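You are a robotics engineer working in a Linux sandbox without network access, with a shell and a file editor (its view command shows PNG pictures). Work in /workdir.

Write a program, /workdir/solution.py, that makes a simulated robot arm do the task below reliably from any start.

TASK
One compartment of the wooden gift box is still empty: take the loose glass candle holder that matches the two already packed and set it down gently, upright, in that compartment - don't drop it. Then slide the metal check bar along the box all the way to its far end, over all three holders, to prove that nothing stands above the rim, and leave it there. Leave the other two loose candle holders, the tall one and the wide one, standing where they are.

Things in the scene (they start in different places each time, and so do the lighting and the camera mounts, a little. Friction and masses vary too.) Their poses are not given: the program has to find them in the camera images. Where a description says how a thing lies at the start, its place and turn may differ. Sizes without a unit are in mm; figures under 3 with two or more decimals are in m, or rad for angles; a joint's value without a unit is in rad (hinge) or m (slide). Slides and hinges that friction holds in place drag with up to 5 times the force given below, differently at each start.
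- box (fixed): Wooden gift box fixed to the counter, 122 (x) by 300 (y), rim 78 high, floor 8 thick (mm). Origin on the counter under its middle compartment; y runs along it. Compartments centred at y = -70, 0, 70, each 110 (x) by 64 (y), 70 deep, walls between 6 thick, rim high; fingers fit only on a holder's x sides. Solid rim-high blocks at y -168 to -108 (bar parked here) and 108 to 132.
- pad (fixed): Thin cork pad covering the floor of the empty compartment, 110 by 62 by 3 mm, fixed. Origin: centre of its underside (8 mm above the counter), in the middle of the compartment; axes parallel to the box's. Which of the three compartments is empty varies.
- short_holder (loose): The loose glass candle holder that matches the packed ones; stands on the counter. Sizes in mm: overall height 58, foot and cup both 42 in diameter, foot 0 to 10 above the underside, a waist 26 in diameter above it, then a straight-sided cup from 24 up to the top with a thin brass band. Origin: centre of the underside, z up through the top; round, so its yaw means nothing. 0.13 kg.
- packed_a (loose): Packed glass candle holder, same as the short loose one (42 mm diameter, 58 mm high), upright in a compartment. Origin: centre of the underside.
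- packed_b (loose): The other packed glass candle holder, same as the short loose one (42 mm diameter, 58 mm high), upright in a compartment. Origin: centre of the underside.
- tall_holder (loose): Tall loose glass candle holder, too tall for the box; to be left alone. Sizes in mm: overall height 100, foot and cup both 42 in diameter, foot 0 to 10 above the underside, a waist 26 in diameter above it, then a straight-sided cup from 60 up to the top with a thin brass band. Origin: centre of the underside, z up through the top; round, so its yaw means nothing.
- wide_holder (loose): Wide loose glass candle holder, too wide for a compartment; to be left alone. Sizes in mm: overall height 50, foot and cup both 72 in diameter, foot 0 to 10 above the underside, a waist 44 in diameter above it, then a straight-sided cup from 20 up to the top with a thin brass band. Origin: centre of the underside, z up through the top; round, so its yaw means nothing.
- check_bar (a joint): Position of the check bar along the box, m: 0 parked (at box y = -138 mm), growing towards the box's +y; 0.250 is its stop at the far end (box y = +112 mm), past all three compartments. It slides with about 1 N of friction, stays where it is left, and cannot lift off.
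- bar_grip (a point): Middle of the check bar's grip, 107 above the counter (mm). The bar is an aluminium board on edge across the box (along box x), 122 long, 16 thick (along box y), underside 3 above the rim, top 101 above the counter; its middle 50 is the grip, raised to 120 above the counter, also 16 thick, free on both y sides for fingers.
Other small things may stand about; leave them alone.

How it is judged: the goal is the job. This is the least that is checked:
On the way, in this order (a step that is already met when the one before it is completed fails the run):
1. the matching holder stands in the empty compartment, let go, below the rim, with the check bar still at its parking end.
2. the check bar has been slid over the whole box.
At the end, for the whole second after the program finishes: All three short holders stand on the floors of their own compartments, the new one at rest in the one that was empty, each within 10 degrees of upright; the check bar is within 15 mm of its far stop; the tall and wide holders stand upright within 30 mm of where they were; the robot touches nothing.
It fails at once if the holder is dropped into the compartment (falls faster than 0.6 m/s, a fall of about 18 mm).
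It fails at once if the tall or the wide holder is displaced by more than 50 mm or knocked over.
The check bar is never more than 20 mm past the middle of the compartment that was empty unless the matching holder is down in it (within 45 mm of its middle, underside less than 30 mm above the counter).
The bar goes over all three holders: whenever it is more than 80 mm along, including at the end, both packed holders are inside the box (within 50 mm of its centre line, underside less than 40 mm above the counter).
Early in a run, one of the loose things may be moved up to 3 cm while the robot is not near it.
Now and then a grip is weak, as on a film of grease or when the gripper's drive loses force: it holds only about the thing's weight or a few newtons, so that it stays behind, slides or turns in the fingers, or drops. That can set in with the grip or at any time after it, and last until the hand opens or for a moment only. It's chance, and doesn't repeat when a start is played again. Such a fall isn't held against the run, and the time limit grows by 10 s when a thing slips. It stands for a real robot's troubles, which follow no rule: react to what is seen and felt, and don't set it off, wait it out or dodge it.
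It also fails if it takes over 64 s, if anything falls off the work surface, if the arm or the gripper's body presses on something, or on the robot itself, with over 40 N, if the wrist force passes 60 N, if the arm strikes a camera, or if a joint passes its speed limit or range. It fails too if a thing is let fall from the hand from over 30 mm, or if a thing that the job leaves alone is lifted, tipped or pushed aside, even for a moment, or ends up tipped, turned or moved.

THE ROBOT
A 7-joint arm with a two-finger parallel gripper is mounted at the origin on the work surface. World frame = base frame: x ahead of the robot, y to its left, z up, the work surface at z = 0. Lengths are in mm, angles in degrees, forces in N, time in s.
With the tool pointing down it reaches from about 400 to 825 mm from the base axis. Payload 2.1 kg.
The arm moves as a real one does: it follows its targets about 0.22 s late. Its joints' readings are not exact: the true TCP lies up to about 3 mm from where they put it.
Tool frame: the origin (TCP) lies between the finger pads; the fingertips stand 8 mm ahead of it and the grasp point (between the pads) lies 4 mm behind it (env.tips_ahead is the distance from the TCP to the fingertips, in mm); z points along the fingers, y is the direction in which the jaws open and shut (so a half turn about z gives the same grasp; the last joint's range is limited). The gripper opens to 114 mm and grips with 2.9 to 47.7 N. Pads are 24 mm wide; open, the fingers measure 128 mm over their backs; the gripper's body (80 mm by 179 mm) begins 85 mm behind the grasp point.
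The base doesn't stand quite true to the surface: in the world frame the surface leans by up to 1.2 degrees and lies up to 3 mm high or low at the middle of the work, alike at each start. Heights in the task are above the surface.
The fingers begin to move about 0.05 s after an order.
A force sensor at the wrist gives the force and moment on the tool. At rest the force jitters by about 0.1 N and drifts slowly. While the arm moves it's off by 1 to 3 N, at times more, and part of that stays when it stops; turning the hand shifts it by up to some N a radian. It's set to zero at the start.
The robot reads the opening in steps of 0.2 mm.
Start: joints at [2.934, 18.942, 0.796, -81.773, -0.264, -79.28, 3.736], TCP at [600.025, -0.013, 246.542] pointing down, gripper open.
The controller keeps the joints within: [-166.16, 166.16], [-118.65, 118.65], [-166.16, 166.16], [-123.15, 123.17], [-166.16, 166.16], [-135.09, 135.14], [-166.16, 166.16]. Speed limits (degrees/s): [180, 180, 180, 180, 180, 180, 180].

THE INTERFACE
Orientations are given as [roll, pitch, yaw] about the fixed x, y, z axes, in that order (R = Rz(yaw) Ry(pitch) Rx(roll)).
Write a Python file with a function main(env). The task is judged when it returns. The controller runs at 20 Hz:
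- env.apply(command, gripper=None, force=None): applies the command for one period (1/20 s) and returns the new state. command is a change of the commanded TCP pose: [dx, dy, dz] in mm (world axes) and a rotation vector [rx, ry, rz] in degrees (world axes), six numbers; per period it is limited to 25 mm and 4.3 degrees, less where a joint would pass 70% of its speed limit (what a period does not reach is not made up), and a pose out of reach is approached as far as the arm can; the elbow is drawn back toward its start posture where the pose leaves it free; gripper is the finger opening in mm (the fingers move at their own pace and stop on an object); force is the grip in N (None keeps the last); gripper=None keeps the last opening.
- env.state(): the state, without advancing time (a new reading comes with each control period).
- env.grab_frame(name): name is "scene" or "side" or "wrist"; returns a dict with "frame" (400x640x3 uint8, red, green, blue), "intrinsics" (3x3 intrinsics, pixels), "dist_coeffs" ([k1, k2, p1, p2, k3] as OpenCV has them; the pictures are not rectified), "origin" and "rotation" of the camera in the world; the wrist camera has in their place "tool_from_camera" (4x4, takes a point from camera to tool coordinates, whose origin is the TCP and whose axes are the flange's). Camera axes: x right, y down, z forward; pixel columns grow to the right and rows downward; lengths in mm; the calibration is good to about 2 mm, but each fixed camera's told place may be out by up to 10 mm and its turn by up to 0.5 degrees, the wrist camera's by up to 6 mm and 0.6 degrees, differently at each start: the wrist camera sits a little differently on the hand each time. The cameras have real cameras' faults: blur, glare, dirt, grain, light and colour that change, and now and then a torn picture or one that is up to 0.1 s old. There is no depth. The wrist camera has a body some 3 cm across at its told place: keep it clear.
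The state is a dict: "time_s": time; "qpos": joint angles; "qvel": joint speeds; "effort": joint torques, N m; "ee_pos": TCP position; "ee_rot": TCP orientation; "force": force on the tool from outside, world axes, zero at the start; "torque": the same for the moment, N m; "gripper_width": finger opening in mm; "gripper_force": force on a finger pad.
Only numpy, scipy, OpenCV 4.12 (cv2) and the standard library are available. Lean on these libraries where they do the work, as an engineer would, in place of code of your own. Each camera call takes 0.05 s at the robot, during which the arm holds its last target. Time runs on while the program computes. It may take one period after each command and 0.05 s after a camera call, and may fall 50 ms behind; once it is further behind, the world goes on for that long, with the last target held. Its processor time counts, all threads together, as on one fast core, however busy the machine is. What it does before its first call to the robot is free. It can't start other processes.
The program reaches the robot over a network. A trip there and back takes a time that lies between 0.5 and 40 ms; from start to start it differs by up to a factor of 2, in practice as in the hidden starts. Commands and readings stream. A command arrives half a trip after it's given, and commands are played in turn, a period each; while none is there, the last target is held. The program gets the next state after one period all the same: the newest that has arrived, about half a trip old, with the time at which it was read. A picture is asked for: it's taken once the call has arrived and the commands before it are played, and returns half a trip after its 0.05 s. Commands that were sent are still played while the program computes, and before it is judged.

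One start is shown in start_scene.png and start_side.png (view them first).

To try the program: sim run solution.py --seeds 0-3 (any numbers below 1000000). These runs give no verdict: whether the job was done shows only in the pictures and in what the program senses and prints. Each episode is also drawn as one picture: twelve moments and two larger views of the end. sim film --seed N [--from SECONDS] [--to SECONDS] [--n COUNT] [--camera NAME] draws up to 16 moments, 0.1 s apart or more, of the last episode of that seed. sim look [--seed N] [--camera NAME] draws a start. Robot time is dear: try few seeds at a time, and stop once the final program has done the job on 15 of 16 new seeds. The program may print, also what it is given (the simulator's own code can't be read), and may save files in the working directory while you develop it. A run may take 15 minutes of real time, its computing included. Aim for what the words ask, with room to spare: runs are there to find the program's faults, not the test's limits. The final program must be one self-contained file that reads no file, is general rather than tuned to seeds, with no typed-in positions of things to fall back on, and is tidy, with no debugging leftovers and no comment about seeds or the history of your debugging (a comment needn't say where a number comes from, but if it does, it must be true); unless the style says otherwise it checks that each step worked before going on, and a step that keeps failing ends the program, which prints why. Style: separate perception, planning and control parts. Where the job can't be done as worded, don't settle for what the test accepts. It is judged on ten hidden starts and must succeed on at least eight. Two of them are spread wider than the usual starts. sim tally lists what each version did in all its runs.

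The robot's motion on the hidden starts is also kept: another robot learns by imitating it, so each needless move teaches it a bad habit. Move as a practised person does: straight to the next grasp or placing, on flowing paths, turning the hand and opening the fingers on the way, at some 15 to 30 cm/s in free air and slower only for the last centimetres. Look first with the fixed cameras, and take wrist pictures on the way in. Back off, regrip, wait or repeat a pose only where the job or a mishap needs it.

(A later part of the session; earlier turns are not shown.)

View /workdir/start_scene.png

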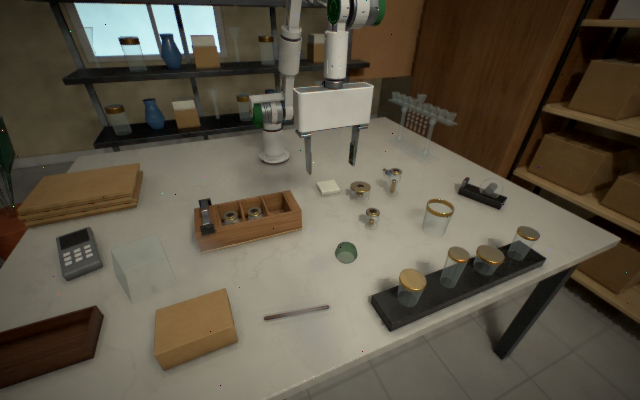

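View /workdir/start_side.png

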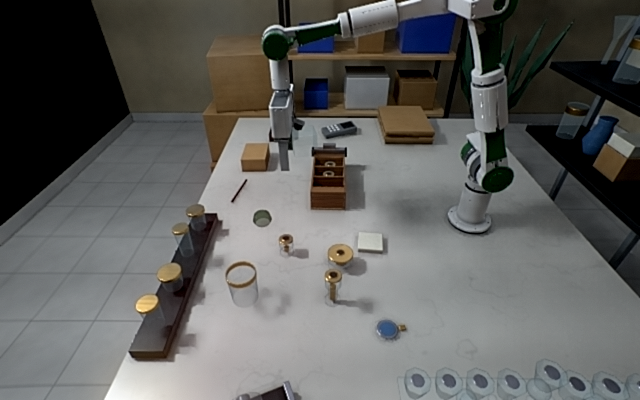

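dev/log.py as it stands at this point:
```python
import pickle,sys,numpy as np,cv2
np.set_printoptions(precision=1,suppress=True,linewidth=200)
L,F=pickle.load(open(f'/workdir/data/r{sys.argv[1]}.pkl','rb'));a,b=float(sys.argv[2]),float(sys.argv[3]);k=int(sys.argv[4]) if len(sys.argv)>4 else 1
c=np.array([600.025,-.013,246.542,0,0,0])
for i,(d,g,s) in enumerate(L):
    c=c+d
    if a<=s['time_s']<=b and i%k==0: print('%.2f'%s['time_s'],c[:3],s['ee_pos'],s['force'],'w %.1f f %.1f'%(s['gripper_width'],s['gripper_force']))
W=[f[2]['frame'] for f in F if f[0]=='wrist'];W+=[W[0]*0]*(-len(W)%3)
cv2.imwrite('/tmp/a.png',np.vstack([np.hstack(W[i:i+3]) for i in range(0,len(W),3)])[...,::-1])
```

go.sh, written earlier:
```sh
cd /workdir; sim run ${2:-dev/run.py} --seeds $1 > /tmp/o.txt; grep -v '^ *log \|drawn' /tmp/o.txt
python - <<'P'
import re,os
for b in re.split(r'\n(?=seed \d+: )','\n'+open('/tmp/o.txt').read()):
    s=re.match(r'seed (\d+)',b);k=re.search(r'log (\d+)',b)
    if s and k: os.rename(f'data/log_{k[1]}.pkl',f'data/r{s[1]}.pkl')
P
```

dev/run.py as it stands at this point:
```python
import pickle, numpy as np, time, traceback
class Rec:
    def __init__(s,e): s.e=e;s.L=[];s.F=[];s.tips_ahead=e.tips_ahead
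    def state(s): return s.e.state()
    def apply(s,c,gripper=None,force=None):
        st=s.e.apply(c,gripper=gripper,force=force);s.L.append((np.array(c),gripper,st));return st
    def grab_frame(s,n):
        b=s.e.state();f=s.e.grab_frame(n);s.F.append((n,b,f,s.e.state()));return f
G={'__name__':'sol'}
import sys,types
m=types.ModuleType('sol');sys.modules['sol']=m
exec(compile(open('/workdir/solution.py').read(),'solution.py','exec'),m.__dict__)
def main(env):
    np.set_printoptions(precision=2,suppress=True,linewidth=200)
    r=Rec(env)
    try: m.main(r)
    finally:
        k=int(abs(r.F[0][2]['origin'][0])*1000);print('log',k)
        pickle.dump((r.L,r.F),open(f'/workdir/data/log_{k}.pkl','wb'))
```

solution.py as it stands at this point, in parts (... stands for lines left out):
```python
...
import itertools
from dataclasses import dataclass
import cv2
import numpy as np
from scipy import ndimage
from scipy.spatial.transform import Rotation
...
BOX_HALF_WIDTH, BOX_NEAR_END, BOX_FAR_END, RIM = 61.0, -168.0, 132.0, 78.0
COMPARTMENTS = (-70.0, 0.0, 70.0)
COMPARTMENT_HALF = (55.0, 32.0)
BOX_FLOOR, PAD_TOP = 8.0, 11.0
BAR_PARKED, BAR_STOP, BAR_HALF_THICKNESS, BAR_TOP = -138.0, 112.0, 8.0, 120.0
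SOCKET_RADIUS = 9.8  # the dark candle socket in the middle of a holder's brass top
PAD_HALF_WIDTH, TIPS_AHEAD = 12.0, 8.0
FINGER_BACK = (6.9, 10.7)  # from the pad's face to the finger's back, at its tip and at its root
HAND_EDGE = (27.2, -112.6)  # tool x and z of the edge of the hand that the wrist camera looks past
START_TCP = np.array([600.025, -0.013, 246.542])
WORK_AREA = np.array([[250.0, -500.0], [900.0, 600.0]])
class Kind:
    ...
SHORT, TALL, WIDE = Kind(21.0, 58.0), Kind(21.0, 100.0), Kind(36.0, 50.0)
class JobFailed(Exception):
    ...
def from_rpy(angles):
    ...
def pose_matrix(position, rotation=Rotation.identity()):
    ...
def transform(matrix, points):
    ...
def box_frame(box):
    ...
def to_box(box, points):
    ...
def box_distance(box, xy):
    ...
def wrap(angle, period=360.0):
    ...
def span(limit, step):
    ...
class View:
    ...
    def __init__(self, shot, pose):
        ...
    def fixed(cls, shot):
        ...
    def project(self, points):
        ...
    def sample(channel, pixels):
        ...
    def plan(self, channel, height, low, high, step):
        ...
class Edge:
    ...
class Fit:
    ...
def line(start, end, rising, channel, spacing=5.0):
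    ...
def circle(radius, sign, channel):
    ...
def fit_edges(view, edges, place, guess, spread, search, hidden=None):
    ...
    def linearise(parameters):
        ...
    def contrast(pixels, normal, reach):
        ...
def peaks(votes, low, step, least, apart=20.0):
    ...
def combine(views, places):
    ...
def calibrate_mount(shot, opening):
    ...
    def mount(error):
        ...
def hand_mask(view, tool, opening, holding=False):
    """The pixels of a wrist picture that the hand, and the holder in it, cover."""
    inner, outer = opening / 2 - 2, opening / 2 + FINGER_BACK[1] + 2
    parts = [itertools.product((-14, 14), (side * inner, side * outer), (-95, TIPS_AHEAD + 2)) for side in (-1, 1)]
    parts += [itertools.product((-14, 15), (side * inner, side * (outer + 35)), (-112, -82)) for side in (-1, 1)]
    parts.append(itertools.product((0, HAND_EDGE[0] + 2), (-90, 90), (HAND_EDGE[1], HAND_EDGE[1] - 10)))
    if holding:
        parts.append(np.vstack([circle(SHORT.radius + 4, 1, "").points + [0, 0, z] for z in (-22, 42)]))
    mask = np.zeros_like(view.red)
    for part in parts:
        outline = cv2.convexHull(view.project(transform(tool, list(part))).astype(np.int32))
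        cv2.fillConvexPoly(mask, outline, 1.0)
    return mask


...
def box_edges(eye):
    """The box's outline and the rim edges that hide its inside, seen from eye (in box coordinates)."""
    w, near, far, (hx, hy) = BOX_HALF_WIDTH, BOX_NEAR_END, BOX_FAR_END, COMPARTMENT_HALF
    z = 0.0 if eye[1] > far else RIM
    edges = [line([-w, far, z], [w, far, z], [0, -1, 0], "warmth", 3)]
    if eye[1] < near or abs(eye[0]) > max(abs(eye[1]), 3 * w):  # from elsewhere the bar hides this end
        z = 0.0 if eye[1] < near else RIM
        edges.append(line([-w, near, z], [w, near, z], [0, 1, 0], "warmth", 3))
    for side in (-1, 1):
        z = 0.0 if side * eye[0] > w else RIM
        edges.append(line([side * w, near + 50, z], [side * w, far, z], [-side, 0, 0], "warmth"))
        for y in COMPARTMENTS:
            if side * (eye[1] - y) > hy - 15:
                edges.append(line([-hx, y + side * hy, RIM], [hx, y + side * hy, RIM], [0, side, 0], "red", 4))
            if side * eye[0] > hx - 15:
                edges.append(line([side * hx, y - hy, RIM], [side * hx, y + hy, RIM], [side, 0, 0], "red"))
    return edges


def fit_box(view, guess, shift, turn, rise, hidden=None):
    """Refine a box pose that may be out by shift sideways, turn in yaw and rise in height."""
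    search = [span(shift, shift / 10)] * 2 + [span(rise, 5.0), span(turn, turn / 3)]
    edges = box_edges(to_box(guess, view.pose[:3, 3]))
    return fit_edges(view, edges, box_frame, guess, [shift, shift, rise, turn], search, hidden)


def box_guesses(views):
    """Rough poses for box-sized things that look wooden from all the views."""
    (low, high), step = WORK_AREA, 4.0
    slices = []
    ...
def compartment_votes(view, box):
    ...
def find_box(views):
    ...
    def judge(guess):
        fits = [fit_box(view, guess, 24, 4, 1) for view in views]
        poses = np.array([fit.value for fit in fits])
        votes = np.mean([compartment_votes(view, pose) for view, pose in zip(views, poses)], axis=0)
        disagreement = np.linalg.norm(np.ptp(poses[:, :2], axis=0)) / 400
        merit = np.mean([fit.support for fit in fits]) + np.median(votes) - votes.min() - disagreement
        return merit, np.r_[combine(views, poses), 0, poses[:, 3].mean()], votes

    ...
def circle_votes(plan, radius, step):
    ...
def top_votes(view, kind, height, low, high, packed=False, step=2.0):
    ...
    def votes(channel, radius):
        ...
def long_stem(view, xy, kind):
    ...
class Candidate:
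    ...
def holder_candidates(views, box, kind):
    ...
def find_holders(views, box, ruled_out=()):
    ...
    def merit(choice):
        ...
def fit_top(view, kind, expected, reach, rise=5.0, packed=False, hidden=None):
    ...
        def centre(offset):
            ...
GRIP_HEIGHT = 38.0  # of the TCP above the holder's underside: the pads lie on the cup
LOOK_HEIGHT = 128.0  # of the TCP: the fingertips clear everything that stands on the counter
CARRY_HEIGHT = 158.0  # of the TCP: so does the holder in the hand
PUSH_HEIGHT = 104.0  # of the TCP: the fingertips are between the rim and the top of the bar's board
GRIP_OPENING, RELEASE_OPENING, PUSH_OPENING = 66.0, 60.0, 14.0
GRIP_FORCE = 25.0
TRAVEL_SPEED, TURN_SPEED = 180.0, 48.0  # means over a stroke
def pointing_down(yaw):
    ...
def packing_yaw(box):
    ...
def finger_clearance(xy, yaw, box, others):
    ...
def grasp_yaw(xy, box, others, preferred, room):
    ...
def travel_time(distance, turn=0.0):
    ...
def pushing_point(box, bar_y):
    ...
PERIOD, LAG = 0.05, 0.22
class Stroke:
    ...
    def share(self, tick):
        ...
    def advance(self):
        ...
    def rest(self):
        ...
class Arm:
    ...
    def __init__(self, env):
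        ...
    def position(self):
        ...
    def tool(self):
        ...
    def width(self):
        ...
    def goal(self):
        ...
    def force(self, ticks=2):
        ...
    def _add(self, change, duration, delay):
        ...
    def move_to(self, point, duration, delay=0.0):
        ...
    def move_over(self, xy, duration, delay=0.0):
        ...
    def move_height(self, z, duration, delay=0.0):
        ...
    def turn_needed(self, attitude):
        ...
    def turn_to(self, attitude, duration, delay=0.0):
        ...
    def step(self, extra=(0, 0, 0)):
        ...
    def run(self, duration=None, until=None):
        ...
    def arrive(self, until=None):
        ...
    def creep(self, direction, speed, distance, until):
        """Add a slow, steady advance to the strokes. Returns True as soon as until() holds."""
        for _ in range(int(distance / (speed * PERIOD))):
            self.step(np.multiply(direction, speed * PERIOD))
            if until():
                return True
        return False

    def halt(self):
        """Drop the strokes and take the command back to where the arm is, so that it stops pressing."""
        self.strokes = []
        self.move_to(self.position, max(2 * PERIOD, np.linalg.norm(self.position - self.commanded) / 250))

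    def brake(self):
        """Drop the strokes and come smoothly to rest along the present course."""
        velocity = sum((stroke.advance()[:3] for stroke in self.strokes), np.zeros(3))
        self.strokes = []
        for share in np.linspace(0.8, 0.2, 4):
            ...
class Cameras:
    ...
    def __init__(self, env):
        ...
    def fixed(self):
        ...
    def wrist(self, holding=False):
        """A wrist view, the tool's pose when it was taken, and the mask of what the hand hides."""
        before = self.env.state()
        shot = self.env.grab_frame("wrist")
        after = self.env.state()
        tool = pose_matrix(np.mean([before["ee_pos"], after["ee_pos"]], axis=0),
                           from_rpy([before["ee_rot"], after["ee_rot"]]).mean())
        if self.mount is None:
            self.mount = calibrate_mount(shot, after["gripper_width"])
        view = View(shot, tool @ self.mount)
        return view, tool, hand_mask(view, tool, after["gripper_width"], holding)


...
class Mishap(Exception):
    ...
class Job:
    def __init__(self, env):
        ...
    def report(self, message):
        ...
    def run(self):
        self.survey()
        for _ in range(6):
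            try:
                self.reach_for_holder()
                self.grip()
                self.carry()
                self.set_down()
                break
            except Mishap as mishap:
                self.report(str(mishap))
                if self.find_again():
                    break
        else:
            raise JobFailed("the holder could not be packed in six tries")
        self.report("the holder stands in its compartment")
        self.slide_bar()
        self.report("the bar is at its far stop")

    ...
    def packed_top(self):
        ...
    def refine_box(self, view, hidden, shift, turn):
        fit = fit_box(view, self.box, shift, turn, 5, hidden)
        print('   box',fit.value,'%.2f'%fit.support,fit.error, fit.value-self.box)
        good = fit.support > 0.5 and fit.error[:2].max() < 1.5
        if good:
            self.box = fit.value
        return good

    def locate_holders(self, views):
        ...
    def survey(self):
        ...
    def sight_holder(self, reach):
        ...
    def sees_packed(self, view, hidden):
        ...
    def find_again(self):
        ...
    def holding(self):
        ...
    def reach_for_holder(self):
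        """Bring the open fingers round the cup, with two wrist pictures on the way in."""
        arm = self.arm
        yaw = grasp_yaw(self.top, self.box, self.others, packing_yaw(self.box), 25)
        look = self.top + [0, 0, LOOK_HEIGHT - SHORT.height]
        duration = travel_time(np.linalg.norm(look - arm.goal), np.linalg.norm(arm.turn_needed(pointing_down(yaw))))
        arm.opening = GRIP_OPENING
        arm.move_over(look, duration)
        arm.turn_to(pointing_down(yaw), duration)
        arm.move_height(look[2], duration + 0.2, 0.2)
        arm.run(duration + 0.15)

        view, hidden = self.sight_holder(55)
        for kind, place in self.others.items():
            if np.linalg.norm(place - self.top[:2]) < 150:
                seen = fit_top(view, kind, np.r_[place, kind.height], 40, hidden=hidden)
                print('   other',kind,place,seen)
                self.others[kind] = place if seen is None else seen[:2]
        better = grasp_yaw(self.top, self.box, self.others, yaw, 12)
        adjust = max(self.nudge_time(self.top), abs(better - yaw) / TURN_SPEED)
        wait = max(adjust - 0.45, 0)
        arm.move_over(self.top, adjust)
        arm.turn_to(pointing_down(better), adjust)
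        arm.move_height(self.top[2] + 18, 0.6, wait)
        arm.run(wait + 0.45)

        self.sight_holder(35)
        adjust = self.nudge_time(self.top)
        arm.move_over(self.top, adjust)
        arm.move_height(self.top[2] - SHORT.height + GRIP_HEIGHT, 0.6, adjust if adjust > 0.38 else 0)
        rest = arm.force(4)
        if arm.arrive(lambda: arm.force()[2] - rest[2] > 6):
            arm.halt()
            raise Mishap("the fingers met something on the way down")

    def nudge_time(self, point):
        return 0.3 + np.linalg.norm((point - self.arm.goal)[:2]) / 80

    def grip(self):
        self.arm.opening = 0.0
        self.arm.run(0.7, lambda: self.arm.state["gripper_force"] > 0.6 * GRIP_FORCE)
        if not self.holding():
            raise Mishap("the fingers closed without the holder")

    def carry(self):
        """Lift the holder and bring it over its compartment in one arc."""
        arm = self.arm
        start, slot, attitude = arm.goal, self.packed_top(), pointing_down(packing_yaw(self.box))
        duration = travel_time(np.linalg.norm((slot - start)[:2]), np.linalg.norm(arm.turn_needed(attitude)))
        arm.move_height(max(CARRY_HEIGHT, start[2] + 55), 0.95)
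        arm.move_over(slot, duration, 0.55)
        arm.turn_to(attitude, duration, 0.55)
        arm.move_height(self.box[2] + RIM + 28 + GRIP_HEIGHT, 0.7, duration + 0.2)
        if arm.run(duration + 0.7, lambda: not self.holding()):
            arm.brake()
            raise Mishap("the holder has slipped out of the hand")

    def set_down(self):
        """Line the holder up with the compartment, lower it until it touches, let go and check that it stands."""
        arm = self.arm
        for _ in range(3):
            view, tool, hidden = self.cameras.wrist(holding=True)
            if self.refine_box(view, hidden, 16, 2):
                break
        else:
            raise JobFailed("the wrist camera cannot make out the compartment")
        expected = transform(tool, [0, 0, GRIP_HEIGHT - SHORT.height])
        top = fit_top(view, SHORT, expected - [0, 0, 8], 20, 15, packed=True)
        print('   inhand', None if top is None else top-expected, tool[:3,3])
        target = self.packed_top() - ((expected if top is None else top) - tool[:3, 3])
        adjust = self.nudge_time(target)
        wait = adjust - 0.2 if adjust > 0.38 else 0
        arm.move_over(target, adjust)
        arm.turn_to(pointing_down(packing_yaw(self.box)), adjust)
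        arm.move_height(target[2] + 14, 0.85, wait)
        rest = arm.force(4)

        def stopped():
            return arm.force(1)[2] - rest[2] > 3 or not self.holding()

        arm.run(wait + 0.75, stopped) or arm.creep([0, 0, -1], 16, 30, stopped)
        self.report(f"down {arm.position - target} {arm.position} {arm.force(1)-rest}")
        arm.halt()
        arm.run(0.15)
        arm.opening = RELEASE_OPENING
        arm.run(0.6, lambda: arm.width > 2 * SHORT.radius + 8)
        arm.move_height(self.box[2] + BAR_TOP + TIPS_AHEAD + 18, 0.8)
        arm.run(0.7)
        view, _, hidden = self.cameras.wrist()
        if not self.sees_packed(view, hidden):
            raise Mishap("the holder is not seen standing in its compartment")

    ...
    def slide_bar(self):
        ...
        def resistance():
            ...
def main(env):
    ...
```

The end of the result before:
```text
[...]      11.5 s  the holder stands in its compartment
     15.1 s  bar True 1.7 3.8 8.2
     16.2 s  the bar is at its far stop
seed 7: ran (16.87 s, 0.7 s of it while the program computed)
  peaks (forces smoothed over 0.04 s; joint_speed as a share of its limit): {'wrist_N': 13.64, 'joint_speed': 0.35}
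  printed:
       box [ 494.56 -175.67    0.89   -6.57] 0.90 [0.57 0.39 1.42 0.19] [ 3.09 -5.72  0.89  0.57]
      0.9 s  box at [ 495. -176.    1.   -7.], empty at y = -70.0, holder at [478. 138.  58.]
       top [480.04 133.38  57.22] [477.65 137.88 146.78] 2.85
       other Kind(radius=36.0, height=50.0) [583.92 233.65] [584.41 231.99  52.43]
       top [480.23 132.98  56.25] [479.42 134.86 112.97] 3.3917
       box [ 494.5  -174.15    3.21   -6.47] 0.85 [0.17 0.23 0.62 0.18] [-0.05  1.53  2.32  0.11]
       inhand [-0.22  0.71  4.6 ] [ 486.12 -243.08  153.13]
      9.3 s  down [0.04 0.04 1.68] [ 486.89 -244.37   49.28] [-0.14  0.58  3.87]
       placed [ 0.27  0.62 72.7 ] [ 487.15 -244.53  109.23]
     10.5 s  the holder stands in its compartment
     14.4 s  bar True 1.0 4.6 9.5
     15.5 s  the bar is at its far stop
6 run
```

```bash
cd /workdir; cat > dev/t5.py <<'E'
import sys;sys.path.insert(0,'/workdir')
from solution import *
import pickle
np.set_printoptions(precision=1,suppress=True,linewidth=200)
ims=[]
for s in map(int,sys.argv[1:]):
    L,F=pickle.load(open(f'/workdir/data/r{s}.pkl','rb'))
    box,empty=find_box([View.fixed(f[2]) for f in F[:2]]);m=calibrate_mount(F[2][2],113.6)
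    n,b,f,a=[x for x in F if abs(x[1]['gripper_width']-41.6)<1 and x[0]=='wrist'][-1]
    tool=pose_matrix(b['ee_pos'],from_rpy(b['ee_rot']));v=View(f,tool@m);h=hand_mask(v,tool,41.6,True)
    fit=fit_box(v,box,16,2,2,h)
    fz=np.array([x[2]['force'] for x in L]);t=np.array([x[2]['time_s'] for x in L]);w=np.array([x[2]['gripper_width'] for x in L]);i=np.where(abs(w-41.6)<1)[0];i=i[t[i]<b['time_s']+3][-1]
    print(s,fit.value,'%.2f'%fit.support,fit.error,'set-down Fz',fz[i-7:i+1,2])
    im=cv2.undistort(f['frame'],f['intrinsics'],f['dist_coeffs']);im=(im*(1-.3*h[...,None])).astype('u1');im=cv2.resize(im[:,160:480],None,fx=2,fy=2)
    for e in box_edges(to_box(fit.value,v.pose[:3,3])):
        for q in v.project(transform(box_frame(fit.value),e.points)): cv2.circle(im,(int(q[0]*2-319.5),int(q[1]*2+.5)),1,(0,255,0) if e.channel=='red' else (0,0,255),-1)
    ims.append(im)
ims+=[ims[0]*0]*(-len(ims)%3)
cv2.imwrite('/tmp/a.png',np.vstack([np.hstack(ims[i:i+3]) for i in range(0,len(ims),3)])[...,::-1])
E
python dev/t5.py 1 3 4 5 6 7; python dev/log.py 4 4.3 5.6 | cut -c1-110; python dev/t5.py 1 3 4 5 6 7 >/dev/null
```

View /tmp/a.png

```text
1 [ 600.5 -160.4   -1.5   11.8] 0.84 [0.5 0.2 0.7 0.3] set-down Fz [-1.2 -1.4  3.3  5.3  8.9  9.5  9.9  9.8]
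3 [ 577.3 -203.9   -0.9    2.3] 0.99 [0.2 0.2 0.6 0.2] set-down Fz [-1.6 -1.6  1.6  3.6  5.8  7.7  8.8  9.4]
4 [ 536.2 -160.1    0.1   -9.9] 0.60 [0.6 0.3 0.7 0.4] set-down Fz [-1.3 -1.4  4.4  4.3  6.7  7.5  8.   8.3]
5 [528.7   4.8  -3.6  -5.4] 0.88 [0.3 0.2 0.6 0.2] set-down Fz [-1.   0.8  6.6 10.5 13.4 13.5 13.2  4.7]
6 [ 443.9 -199.4    0.6   -3.1] 0.98 [0.2 0.2 0.5 0.2] set-down Fz [-1.   1.8  5.   8.  11.9 13.5 14.8 12.4]
7 [ 494.  -173.7    3.4   -6.5] 0.79 [0.2 0.3 0.6 0.2] set-down Fz [-1.7 -1.6  2.6  5.   7.8  9.5 10.  10.2]
4.33 [525.5  97.1  37.3] [525.6  97.1  38.5] [ 1.5 -0.5 -0.1] w 66.0 f 0.0
4.38 [525.5  97.1  37.3] [525.6  97.1  38.1] [ 1.4 -0.3  0.1] w 65.8 f 0.0
4.42 [525.5  97.1  37.3] [525.5  97.1  37.8] [ 1.5 -0.3  0.1] w 62.3 f 0.0
4.47 [525.5  97.1  37.3] [525.4  97.   37.6] [ 1.3 -0.3  0.1] w 56.6 f 0.0
4.53 [525.5  97.1  37.3] [525.2  97.   37.3] [ 1.5 -0.2  0. ] w 50.3 f 0.0
4.58 [525.5  97.1  37.3] [525.2  96.9  37.2] [ 0.6 -0.2  0.7] w 43.8 f 0.8
4.62 [525.5  97.1  37.3] [525.5  97.   37.1] [ 1.2 -0.2  1.1] w 41.6 f 25.0
4.67 [525.5  97.1  37.8] [525.5  97.   37.1] [ 1.3 -0.1  2.2] w 41.6 f 25.0
4.72 [525.5  97.1  39.5] [525.4  97.   37.1] [ 1.5 -0.1  3. ] w 41.6 f 25.0
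4.78 [525.5  97.1  42.8] [525.4  97.   37.1] [ 1.6 -0.2  2.7] w 41.6 f 25.0
4.83 [525.5  97.1  47.7] [525.5  97.   36.9] [ 1.5 -0.4  0.5] w 41.7 f 5.9
4.88 [525.5  97.1  54.2] [525.1  97.   37.2] [ 1.8 -0.   0. ] w 41.9 f 2.9
4.92 [525.5  97.1  62.1] [524.6  96.9  37.8] [ 1.6 -0.1 -0.4] w 41.9 f 2.7
4.97 [525.5  97.1  71.3] [524.1  96.8  39.6] [ 1.2 -0.3 -1. ] w 41.9 f 2.6
5.03 [525.5  97.1  81.5] [524.   96.8  43.4] [ 1.3  0.2 -1. ] w 41.9 f 2.6
5.08 [525.5  97.1  92.2] [524.1  96.8  48.9] [ 1.   0.7 -0.9] w 41.9 f 2.6
5.12 [525.5  97.1 103.1] [524.1  96.8  55.9] [ 1.4  0.1 -1.3] w 41.9 f 2.6
5.17 [525.5  97.1 113.8] [524.1  96.7  64.1] [ 1.3  0.1 -0.4] w 41.6 f 2.5
5.22 [525.6  96.6 124. ] [525.   96.9  73.1] [ 1.9 -0.3 -0.9] w 29.6 f 0.0
5.28 [525.8  95.3 131.3] [525.8  97.1  82.7] [ 1.6 -0.3  0.1] w 16.0 f 0.0
5.33 [525.9  94.3 136.9] [525.9  97.1  92.7] [ 1.1 -0.3  0. ] w 5.8 f 0.0
5.38 [526.   93.7 140.6] [526.1  97.  102.6] [0.4 0.3 0.4] w 2.0 f 0.0
5.42 [526.   93.4 142.4] [526.4  96.6 111.8] [ 0.9 -0.3 -0.1] w 0.7 f 0.0
5.47 [526.   93.4 142.4] [526.6  96.1 119.9] [ 1.6 -0.6 -0.4] w 0.5 f 0.0
5.53 [526.   93.4 142.4] [526.6  95.4 126.6] [ 1.3 -0.3 -0.5] w 0.7 f 0.0
5.58 [526.   93.4 142.4] [526.6  94.7 131.8] [ 1.7 -0.1  0.3] w 4.2 f 0.0
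```

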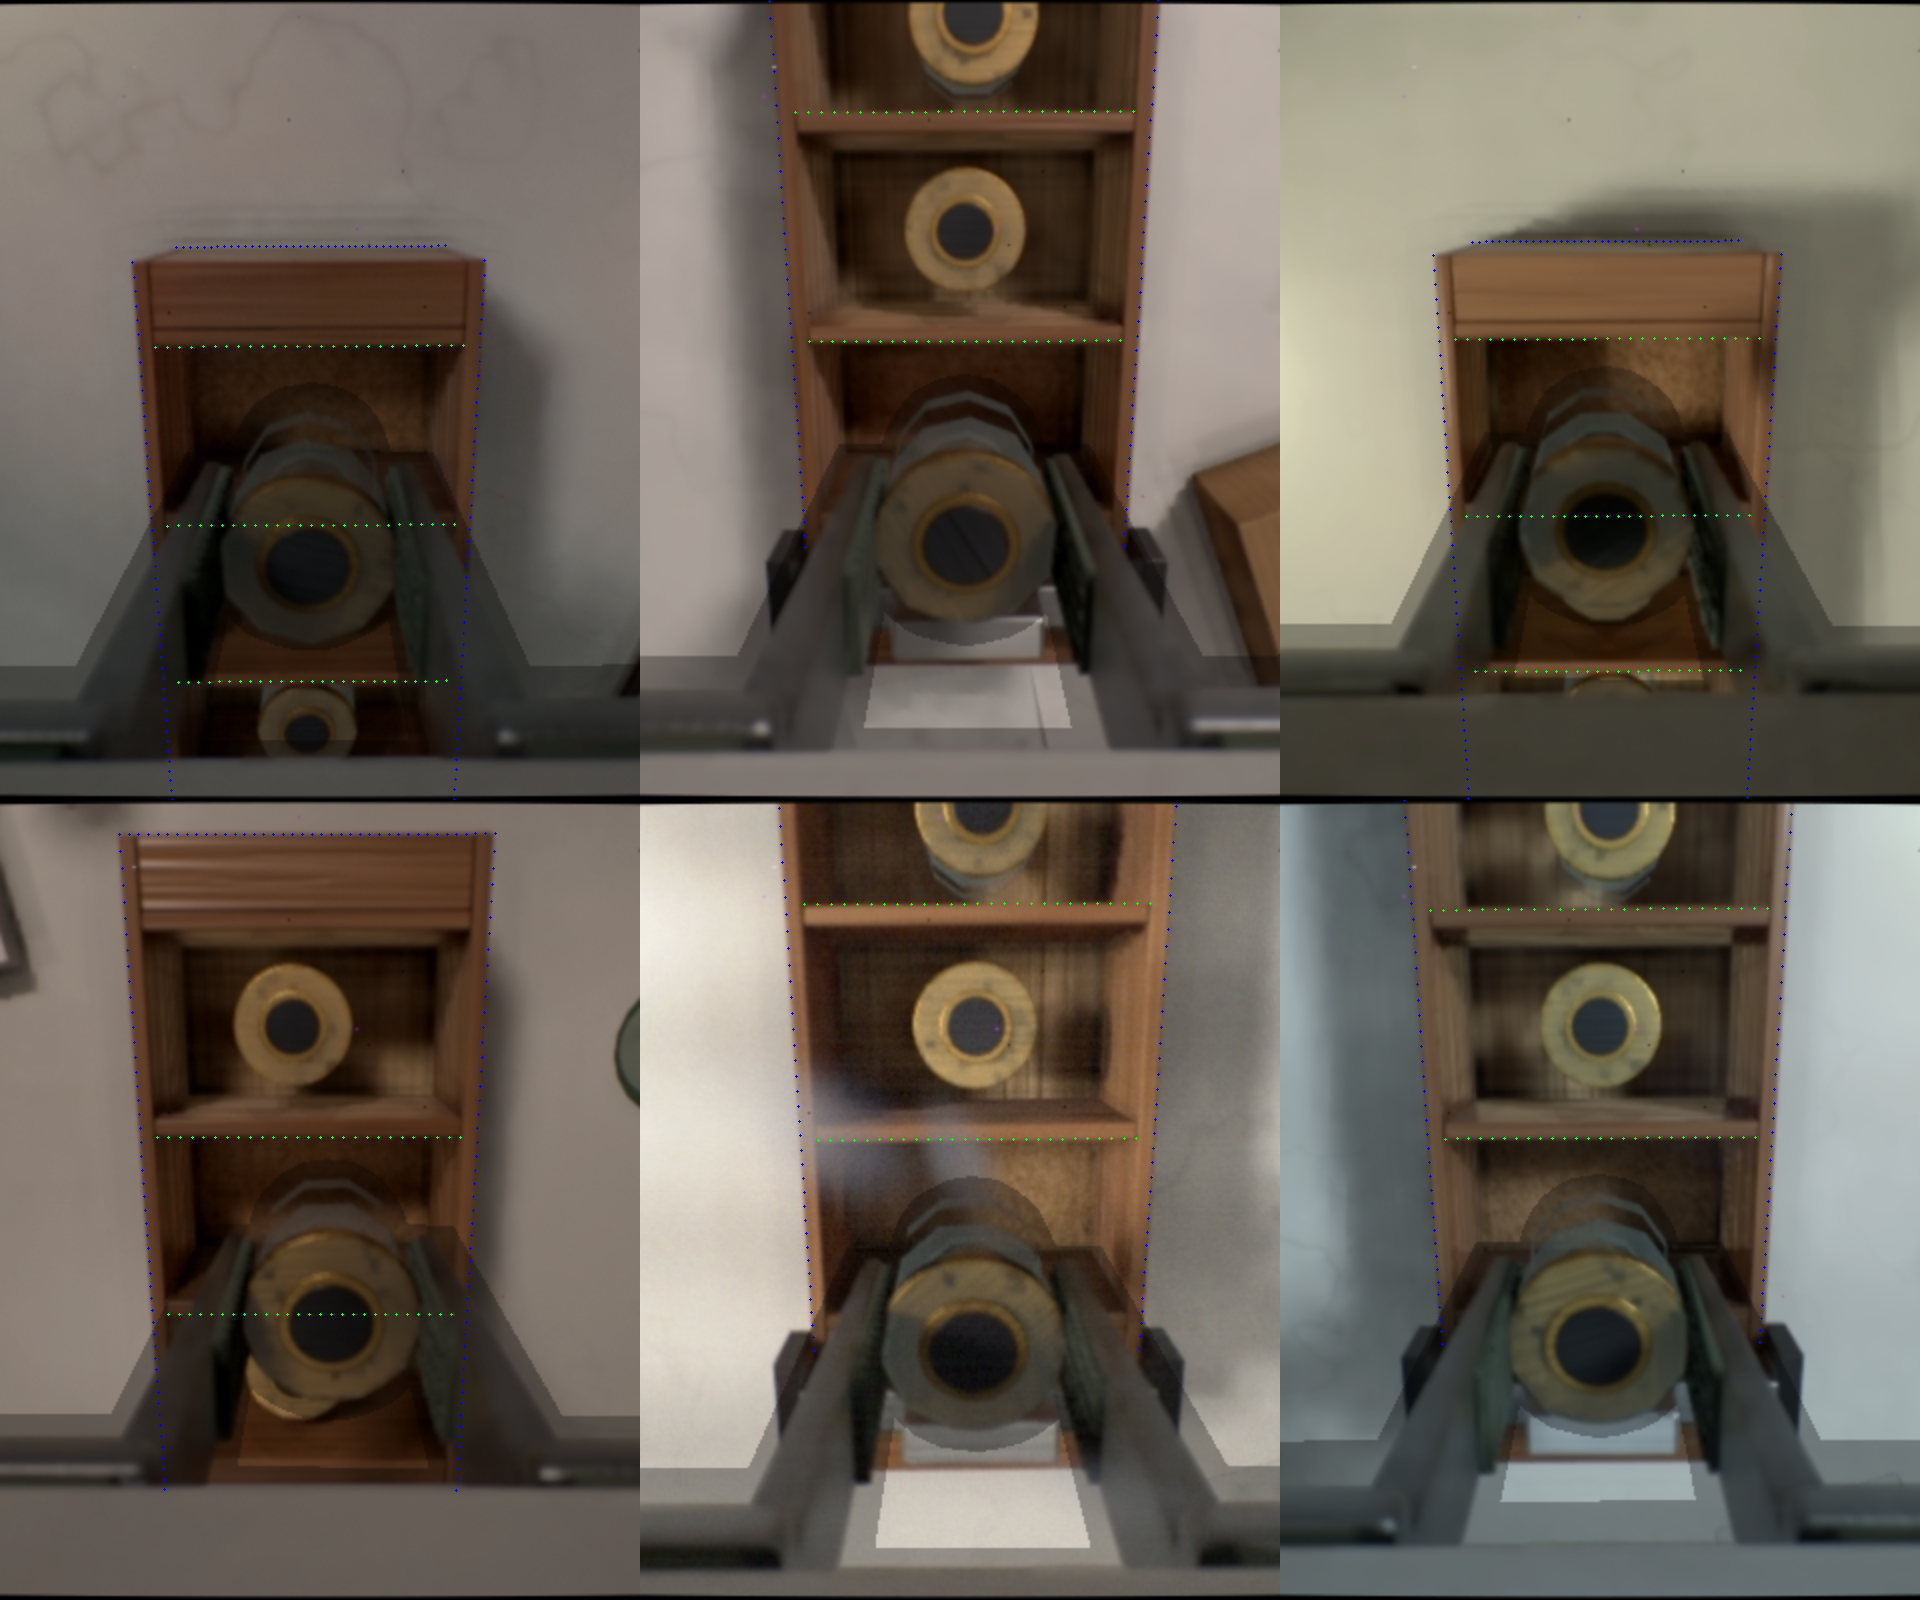

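```bash
cd /workdir; python - <<'E'
s=open('solution.py').read()
def rep(a,b):
    global s
    assert s.count(a)==1,a
    s=s.replace(a,b)
rep('''    z = 0.0 if eye[1] > far else RIM
''','''    grazing = 0.15 * eye[2]  # a face seen more flatly than this mirrors the counter
    z = 0.0 if eye[1] > far + grazing else RIM
''')
rep('z = 0.0 if side * eye[0] > w else RIM','z = 0.0 if side * eye[0] > w + grazing else RIM')
rep('''def fit_box(view, guess, shift, turn, rise, hidden=None):
    """Refine a box pose that may be out by shift sideways, turn in yaw and rise in height."""
    search = [span(shift, shift / 10)] * 2 + [span(rise, 5.0), span(turn, turn / 3)]
    edges = box_edges(to_box(guess, view.pose[:3, 3]))
    return fit_edges(view, edges, box_frame, guess, [shift, shift, rise, turn], search, hidden)
''','''def fit_box(view, guess, shift, turn, hidden=None):
    """Refine the pose of a box on the counter; the guess may be out by shift sideways and by turn in yaw."""
    guess = guess * [1, 1, 0, 1]
    search = [np.linspace(-shift, shift, 21)] * 2 + [[0], np.linspace(-turn, turn, 7)]
    edges = box_edges(to_box(guess, view.pose[:3, 3]))
    return fit_edges(view, edges, box_frame, guess, [shift, shift, 1, turn], search, hidden)
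''')
rep('fit_box(view, guess, 24, 4, 1)','fit_box(view, guess, 24, 4)')
rep('fit_box(view, self.box, shift, turn, 5, hidden)','fit_box(view, self.box, shift, turn, hidden)')
rep('itertools.product((0, HAND_EDGE[0] + 2), (-90, 90), (HAND_EDGE[1], HAND_EDGE[1] - 10))','itertools.product((-40, HAND_EDGE[0] + 2), (-90, 90), [HAND_EDGE[1]])')
rep('''        before = self.env.state()
        shot = self.env.grab_frame("wrist")
        after = self.env.state()
        tool = pose_matrix(np.mean([before["ee_pos"], after["ee_pos"]], axis=0),
                           from_rpy([before["ee_rot"], after["ee_rot"]]).mean())
        if self.mount is None:
            self.mount = calibrate_mount(shot, after["gripper_width"])
        view = View(shot, tool @ self.mount)
        return view, tool, hand_mask(view, tool, after["gripper_width"], holding)
''','''        state = self.env.state()
        shot = self.env.grab_frame("wrist")
        tool = pose_matrix(state["ee_pos"], from_rpy(state["ee_rot"]))
        if self.mount is None:
            self.mount = calibrate_mount(shot, state["gripper_width"])
        view = View(shot, tool @ self.mount)
        return view, tool, hand_mask(view, tool, state["gripper_width"], holding)
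''')
rep('''    def halt(self):
        """Drop the strokes and take the command back to where the arm is, so that it stops pressing."""
        self.strokes = []
        self.move_to(self.position, max(2 * PERIOD, np.linalg.norm(self.position - self.commanded) / 250))
''','''    def halt(self, relief=(0, 0, 0)):
        """Drop the strokes and take the command back to where the arm is, so that it stops pressing."""
        self.strokes = []
        self.move_to(self.position + relief, np.linalg.norm(self.position - self.commanded) / 200)

    def open_to(self, opening):
        self.opening = opening
        self.run(0.6, lambda: self.width > opening - 9)
''')
rep('''                self.grip()
                self.carry()
''','''                self.carry()
''')
a=s.index('    def carry(self):');b=s.index('    def set_down')
s=s[:a]+'''    def carry(self):
        """Grip the holder and bring it over its compartment in one arc. A grip that gives way early is renewed."""
        arm = self.arm
        start, slot, attitude = arm.goal, self.packed_top(), pointing_down(packing_yaw(self.box))

        def giving_way():
            return arm.state["gripper_force"] < 0.4 * GRIP_FORCE and np.linalg.norm((arm.commanded - start)[:2]) < 25

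        for _ in range(4):
            self.grip()
            duration = travel_time(np.linalg.norm((slot - start)[:2]), np.linalg.norm(arm.turn_needed(attitude)))
            arm.move_height(max(CARRY_HEIGHT, start[2] + 55), 0.95)
            arm.move_over(slot, duration, 0.55)
            arm.turn_to(attitude, duration, 0.55)
            arm.move_height(self.box[2] + RIM + 28 + GRIP_HEIGHT, 0.7, duration + 0.2)
            if not arm.run(duration + 0.7, lambda: not self.holding() or giving_way()):
                return
            if not self.holding():
                arm.brake()
                raise Mishap("the holder has slipped out of the hand")
            self.report("the grip is weak; gripping anew")
            self.put_back(start)
        raise Mishap("the grip stays weak")

    def put_back(self, start):
        """Stand the holder where it was gripped and leave the fingers open round it."""
        arm = self.arm
        arm.strokes = []
        arm.move_over(start, 0.25)
        arm.move_height(start[2], 0.15 + (arm.commanded[2] - start[2]) / 110)
        rest = arm.force(2)
        if arm.arrive(lambda: not self.holding() or arm.force(1)[2] - rest[2] > 5):
            arm.halt()
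        if not self.holding():
            raise Mishap("the holder has slipped out of the hand")
        arm.open_to(RELEASE_OPENING)
        if np.linalg.norm(arm.goal - start) > 2:
            arm.move_to(start, 0.4)
            arm.arrive()

'''+s[b:]
rep('''        target = self.packed_top() - ((expected if top is None else top) - tool[:3, 3])
''','''        top = expected if top is None else np.r_[top[:2], min(top[2], expected[2])]
        target = self.packed_top() - (top - tool[:3, 3])
''')
rep('arm.move_height(target[2] + 14, 0.85, wait)','arm.move_height(target[2] + 9, 0.9, wait)')
rep('rest[2] > 3 or not','rest[2] > 2.5 or not')
rep('arm.run(wait + 0.75, stopped) or arm.creep([0, 0, -1], 16, 30, stopped)','arm.run(wait + 0.85, stopped) or arm.creep([0, 0, -1], 13, 22, stopped)')
rep('''        arm.halt()
        arm.run(0.15)
        arm.opening = RELEASE_OPENING
        arm.run(0.6, lambda: arm.width > 2 * SHORT.radius + 8)
''','''        arm.halt([0, 0, 0.5])
        arm.run(0.15)
        arm.open_to(RELEASE_OPENING)
''')
open('solution.py','w').write(s)
r=open('dev/run.py').read()
r=r.replace('''        st=s.e.apply(c,''','''        st0=s.e.state()
        if not hasattr(s,'t0') and st0['gripper_force']>15 and st0['ee_pos'][2]>100: s.t0=st0['time_s'];s.dt=DT[int(abs(s.F[0][2]['origin'][0])*1000)%len(DT)];print('drop after',s.dt)
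        if hasattr(s,'t0') and 0<=st0['time_s']-s.t0-s.dt<0.25: gripper=44.
        st=s.e.apply(c,''').replace("G={","DT=[0.6,0.8,1.0,1.2,1.4]\nG={")
open('dev/drop.py','w').write(r)
E
bash dev/go.sh 8 dev/drop.py | tee /tmp/p.txt; grep -q Traceback /tmp/p.txt || bash dev/go.sh 9-13 dev/drop.py
```

```text
seed 8: ran (22.09 s, 1.73 s of it while the program computed)
  peaks (forces smoothed over 0.04 s; joint_speed as a share of its limit): {'wrist_N': 1.99, 'joint_speed': 0.32}
  printed:
       box [ 542.14 -180.75    0.48    7.36] 0.82 [0.3  0.35 0.67 0.16] [4.3  2.76 0.48 0.51]
      0.9 s  box at [ 542. -181.    0.    7.], empty at y = -70.0, holder at [594. 251.  58.]
       top [609.16 256.16  58.46] [594.51 251.11 143.38] 3.2
       top [606.57 254.72  59.54] [600.71 252.6  111.73] 3.7917
    drop after 1.4
      7.9 s  the holder has slipped out of the hand
       placed None [ 553.97 -229.43  157.7 ]
       placed None [ 553.72 -229.56  217.54]
       top None [535.78 273.63 133.57] 13.2167
       top None [535.78 273.63 133.57] 13.2167
       top None [535.78 273.63 133.57] 13.2167
     13.5 s  the short holder is not where it was expected
       placed None [535.96 276.08 128.  ]
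       placed None [536.25 276.14 216.53]
       top None [621.73 533.77 142.46] 17.8833
       top None [621.73 533.77 142.46] 17.8833
       top None [621.73 533.77 142.46] 17.8833
     18.2 s  the short holder is not where it was expected
       placed None [623.87 536.3  128.08]
       placed None [624.34 535.75 215.11]
    Stopped: the short holder is nowhere to be seen standing
1 run
seed 9: ran (25.83 s, 1.05 s of it while the program computed)
  peaks (forces smoothed over 0.04 s; joint_speed as a share of its limit): {'wrist_N': 13.36, 'joint_speed': 0.55}
  printed:
       box [ 459.05 -262.79   -0.22    7.33] 0.95 [0.47 0.53 0.76 0.29] [-1.09 -8.29 -0.22  0.6 ]
      0.9 s  box at [ 459. -263.   -0.    7.], empty at y = 0.0, holder at [521. 298.  58.]
       top [541.42 301.34  58.87] [520.6  298.33 142.27] 3.15
       other Kind(radius=21.0, height=100.0) [479.91 219.09] [481.81 221.64 105.95]
       other Kind(radius=36.0, height=50.0) [525.15 395.22] [525.41 391.71  50.69]
       top [538.73 299.81  60.44] [531.99 300.58 112.15] 3.7917
    drop after 0.6
      7.1 s  the holder has slipped out of the hand
       placed None [501.46  35.07 158.  ]
       placed None [501.25  35.34 217.4 ]
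       top [526.4  218.38  57.29] [524.99 225.37 145.69] 11.4583
       other Kind(radius=21.0, height=100.0) [479.91 219.09] [481.65 217.28  96.51]
       top [524.43 218.07  59.99] [525.55 221.77 113.27] 12.0
       box [ 456.24 -263.48   -0.84    7.16] 0.92 [0.23 0.17 0.49 0.16] [-2.81 -0.69 -0.62 -0.17]
       inhand [-1.1  -0.4  -4.46] [ 458.27 -260.35  155.1 ]
     18.3 s  down [0.08 0.11 1.78] [ 457.44 -262.99   54.4 ] [0.06 0.34 3.88]
       placed [ 0.38  1.74 66.34] [ 458.09 -263.31  109.35]
     19.5 s  the holder stands in its compartment
     23.4 s  bar True 0.5 4.0 9.4
     24.5 s  the bar is at its far stop
seed 10: ran (37.08 s, 2.71 s of it while the program computed)
  peaks (forces smoothed over 0.04 s; joint_speed as a share of its limit): {'wrist_N': 1.89, 'joint_speed': 0.57}
  printed:
       box [642.85 -69.3   -0.77  -8.54] 0.96 [0.2  0.2  0.58 0.14] [ 4.5  -8.95 -0.77 -0.08]
      0.9 s  box at [643. -69.  -1.  -9.], empty at y = -70.0, holder at [372. 311.  58.]
       top [372.68 301.67  56.45] [373.51 309.82 138.67] 3.2333
       top [372.82 301.14  57.95] [372.89 305.47 110.34] 3.7667
    drop after 1.0
      7.4 s  the holder has slipped out of the hand
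       placed None [576.3  -41.67 157.6 ]
       placed None [575.61 -41.93 217.78]
       top None [ 688.48 -459.38  134.8 ] 12.3
       top None [ 688.48 -459.38  134.8 ] 12.3
       top None [ 688.48 -459.38  134.8 ] 12.3
     12.5 s  the short holder is not where it was expected
       placed None [ 689.91 -459.97  126.24]
       placed None [ 690.07 -460.04  221.06]
       top None [ 654.13 -457.08  169.61] 16.025
       top None [ 654.13 -457.08  169.61] 16.025
       top None [ 654.13 -457.08  169.61] 16.025
     16.3 s  the short holder is not where it was expected
       placed None [ 651.7  -458.38  128.2 ]
       placed None [ 652.35 -458.22  216.06]
       top None [685.49 579.95 128.2 ] 24.1583
       top None [685.49 579.95 128.2 ] 24.1583
       top None [685.49 579.95 128.2 ] 24.1583
     24.4 s  the short holder is not where it was expected
       placed None [688.51 577.67 128.13]
       placed None [674.47 567.18 201.1 ]
       top None [418.49 405.52 124.09] 28.8333
       top None [418.49 405.52 124.09] 28.8333
       top None [418.49 405.52 124.09] 28.8333
     29.1 s  the short holder is not where it was expected
       placed None [416.18 401.69 113.2 ]
       placed None [417.63 400.8  202.75]
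       top None [542.95 313.74 142.3 ] 32.9333
       top None [542.95 313.74 142.3 ] 32.9333
       top None [542.95 313.74 142.3 ] 32.9333
     33.2 s  the short holder is not where it was expected
       placed None [543.44 312.02 112.99]
       placed None [543.91 310.34 202.77]
    Stopped: the holder could not be packed in six tries
seed 11: ran (15.22 s, 0.72 s of it while the program computed)
  peaks (forces smoothed over 0.04 s; joint_speed as a share of its limit): {'wrist_N': 10.08, 'joint_speed': 0.36}
  printed:
       box [ 576.31 -104.91   -0.1   -11.65] 0.85 [0.24 0.22 0.66 0.15] [-5.94  8.34 -0.1  -0.14]
      1.0 s  box at [ 576. -105.   -0.  -12.], empty at y = 70.0, holder at [517. 106.  58.]
       top [510.34 114.44  59.94] [516.58 106.64 148.46] 2.7583
       other Kind(radius=36.0, height=50.0) [564.62 206.8 ] [558.92 217.    51.63]
       top [510.79 113.27  61.45] [514.49 107.14 112.97] 3.2917
    drop after 0.8
       box [ 577.39 -107.14   -0.21  -11.77] 0.76 [0.49 0.23 0.55 0.29] [ 1.08 -2.23 -0.11 -0.11]
       inhand [  0.23   0.66 -21.99] [588.06 -31.4  154.76]
      6.7 s  down [-0.04  2.75 77.07] [591.45 -36.53 147.86] [-0.53  1.03  0.8 ]
       placed [-4.02  3.04 72.36] [592.5  -36.53 148.08]
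      8.1 s  the holder stands in its compartment
     12.8 s  bar False 2.8 5.3 6.5
     13.9 s  the bar is at its far stop
seed 12: ran (23.97 s, 0.72 s of it while the program computed)
  peaks (forces smoothed over 0.04 s; joint_speed as a share of its limit): {'wrist_N': 9.45, 'joint_speed': 0.48}
  printed:
       box [609.87 -90.27  -0.32  -7.99] 0.94 [0.18 0.18 0.59 0.14] [-8.34  1.08 -0.32 -0.12]
      0.9 s  box at [610. -90.  -0.  -8.], empty at y = 70.0, holder at [420. 143.  58.]
       top [415.52 145.14  57.92] [421.11 143.11 146.17] 2.7917
       top [416.55 143.48  61.37] [417.59 143.29 111.16] 3.325
    drop after 0.6
      6.6 s  the holder has slipped out of the hand
       placed None [619.8  -20.57 154.35]
       placed None [619.51 -20.64 217.73]
       top [514.1   43.89  61.01] [517.39  42.84 148.97] 10.3667
       top [513.32  43.38  60.69] [515.2   43.43 116.1 ] 10.9
       box [609.39 -91.52  -0.53  -8.01] 0.80 [0.44 0.2  0.64 0.26] [-0.48 -1.25 -0.22 -0.03]
       inhand [-0.03  1.15 -0.77] [616.82 -20.31 154.09]
     16.2 s  down [0.1  0.09 2.81] [619.31 -23.27  52.04] [0.02 0.31 3.4 ]
       placed [-0.03  1.11 70.72] [619.75 -23.33 111.25]
     17.3 s  the holder stands in its compartment
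     21.5 s  bar True 1.2 2.6 6.9
     22.6 s  the bar is at its far stop
seed 13: ran (30.59 s, 2.02 s of it while the program computed)
  peaks (forces smoothed over 0.04 s; joint_speed as a share of its limit): {'wrist_N': 18.66, 'joint_speed': 0.6}
  printed:
       box [ 574.78 -108.07   -0.68   -5.96] 0.95 [0.22 0.21 0.65 0.13] [ 8.95 -1.69 -0.68 -0.24]
      1.0 s  box at [ 575. -108.   -1.   -6.], empty at y = 0.0, holder at [614. 247.  58.]
       top [611.78 222.36  58.24] [614.12 247.23 148.4 ] 2.8667
       top [612.   223.47  60.73] [612.39 233.46 112.89] 3.5583
    drop after 0.6
      6.8 s  the holder has slipped out of the hand
       placed None [580.11 -59.83 158.05]
       placed None [580.27 -60.03 217.48]
       top None [ 582.63 -277.27  150.37] 10.9
       top None [ 582.63 -277.27  150.37] 10.9
       top None [ 582.63 -277.27  150.37] 10.9
     11.2 s  the short holder is not where it was expected
       placed None [ 581.98 -280.01  127.78]
       placed None [ 582.13 -280.07  216.46]
       top None [669.86 561.98 131.23] 18.1417
       top None [669.86 561.98 131.23] 18.1417
       top None [669.86 561.98 131.23] 18.1417
     18.4 s  the short holder is not where it was expected
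       placed None [671.93 562.04 128.  ]
       placed None [672.42 562.09 185.51]
       top None [ 655.91 -477.58  110.97] 26.3833
       top None [ 655.91 -477.58  110.97] 26.3833
       top None [ 655.91 -477.58  110.97] 26.3833
     26.6 s  the short holder is not where it was expected
       placed None [ 656.08 -478.51  110.95]
       placed None [ 649.21 -489.28  187.38]
    Stopped: the short holder is nowhere to be seen standing
5 run
```

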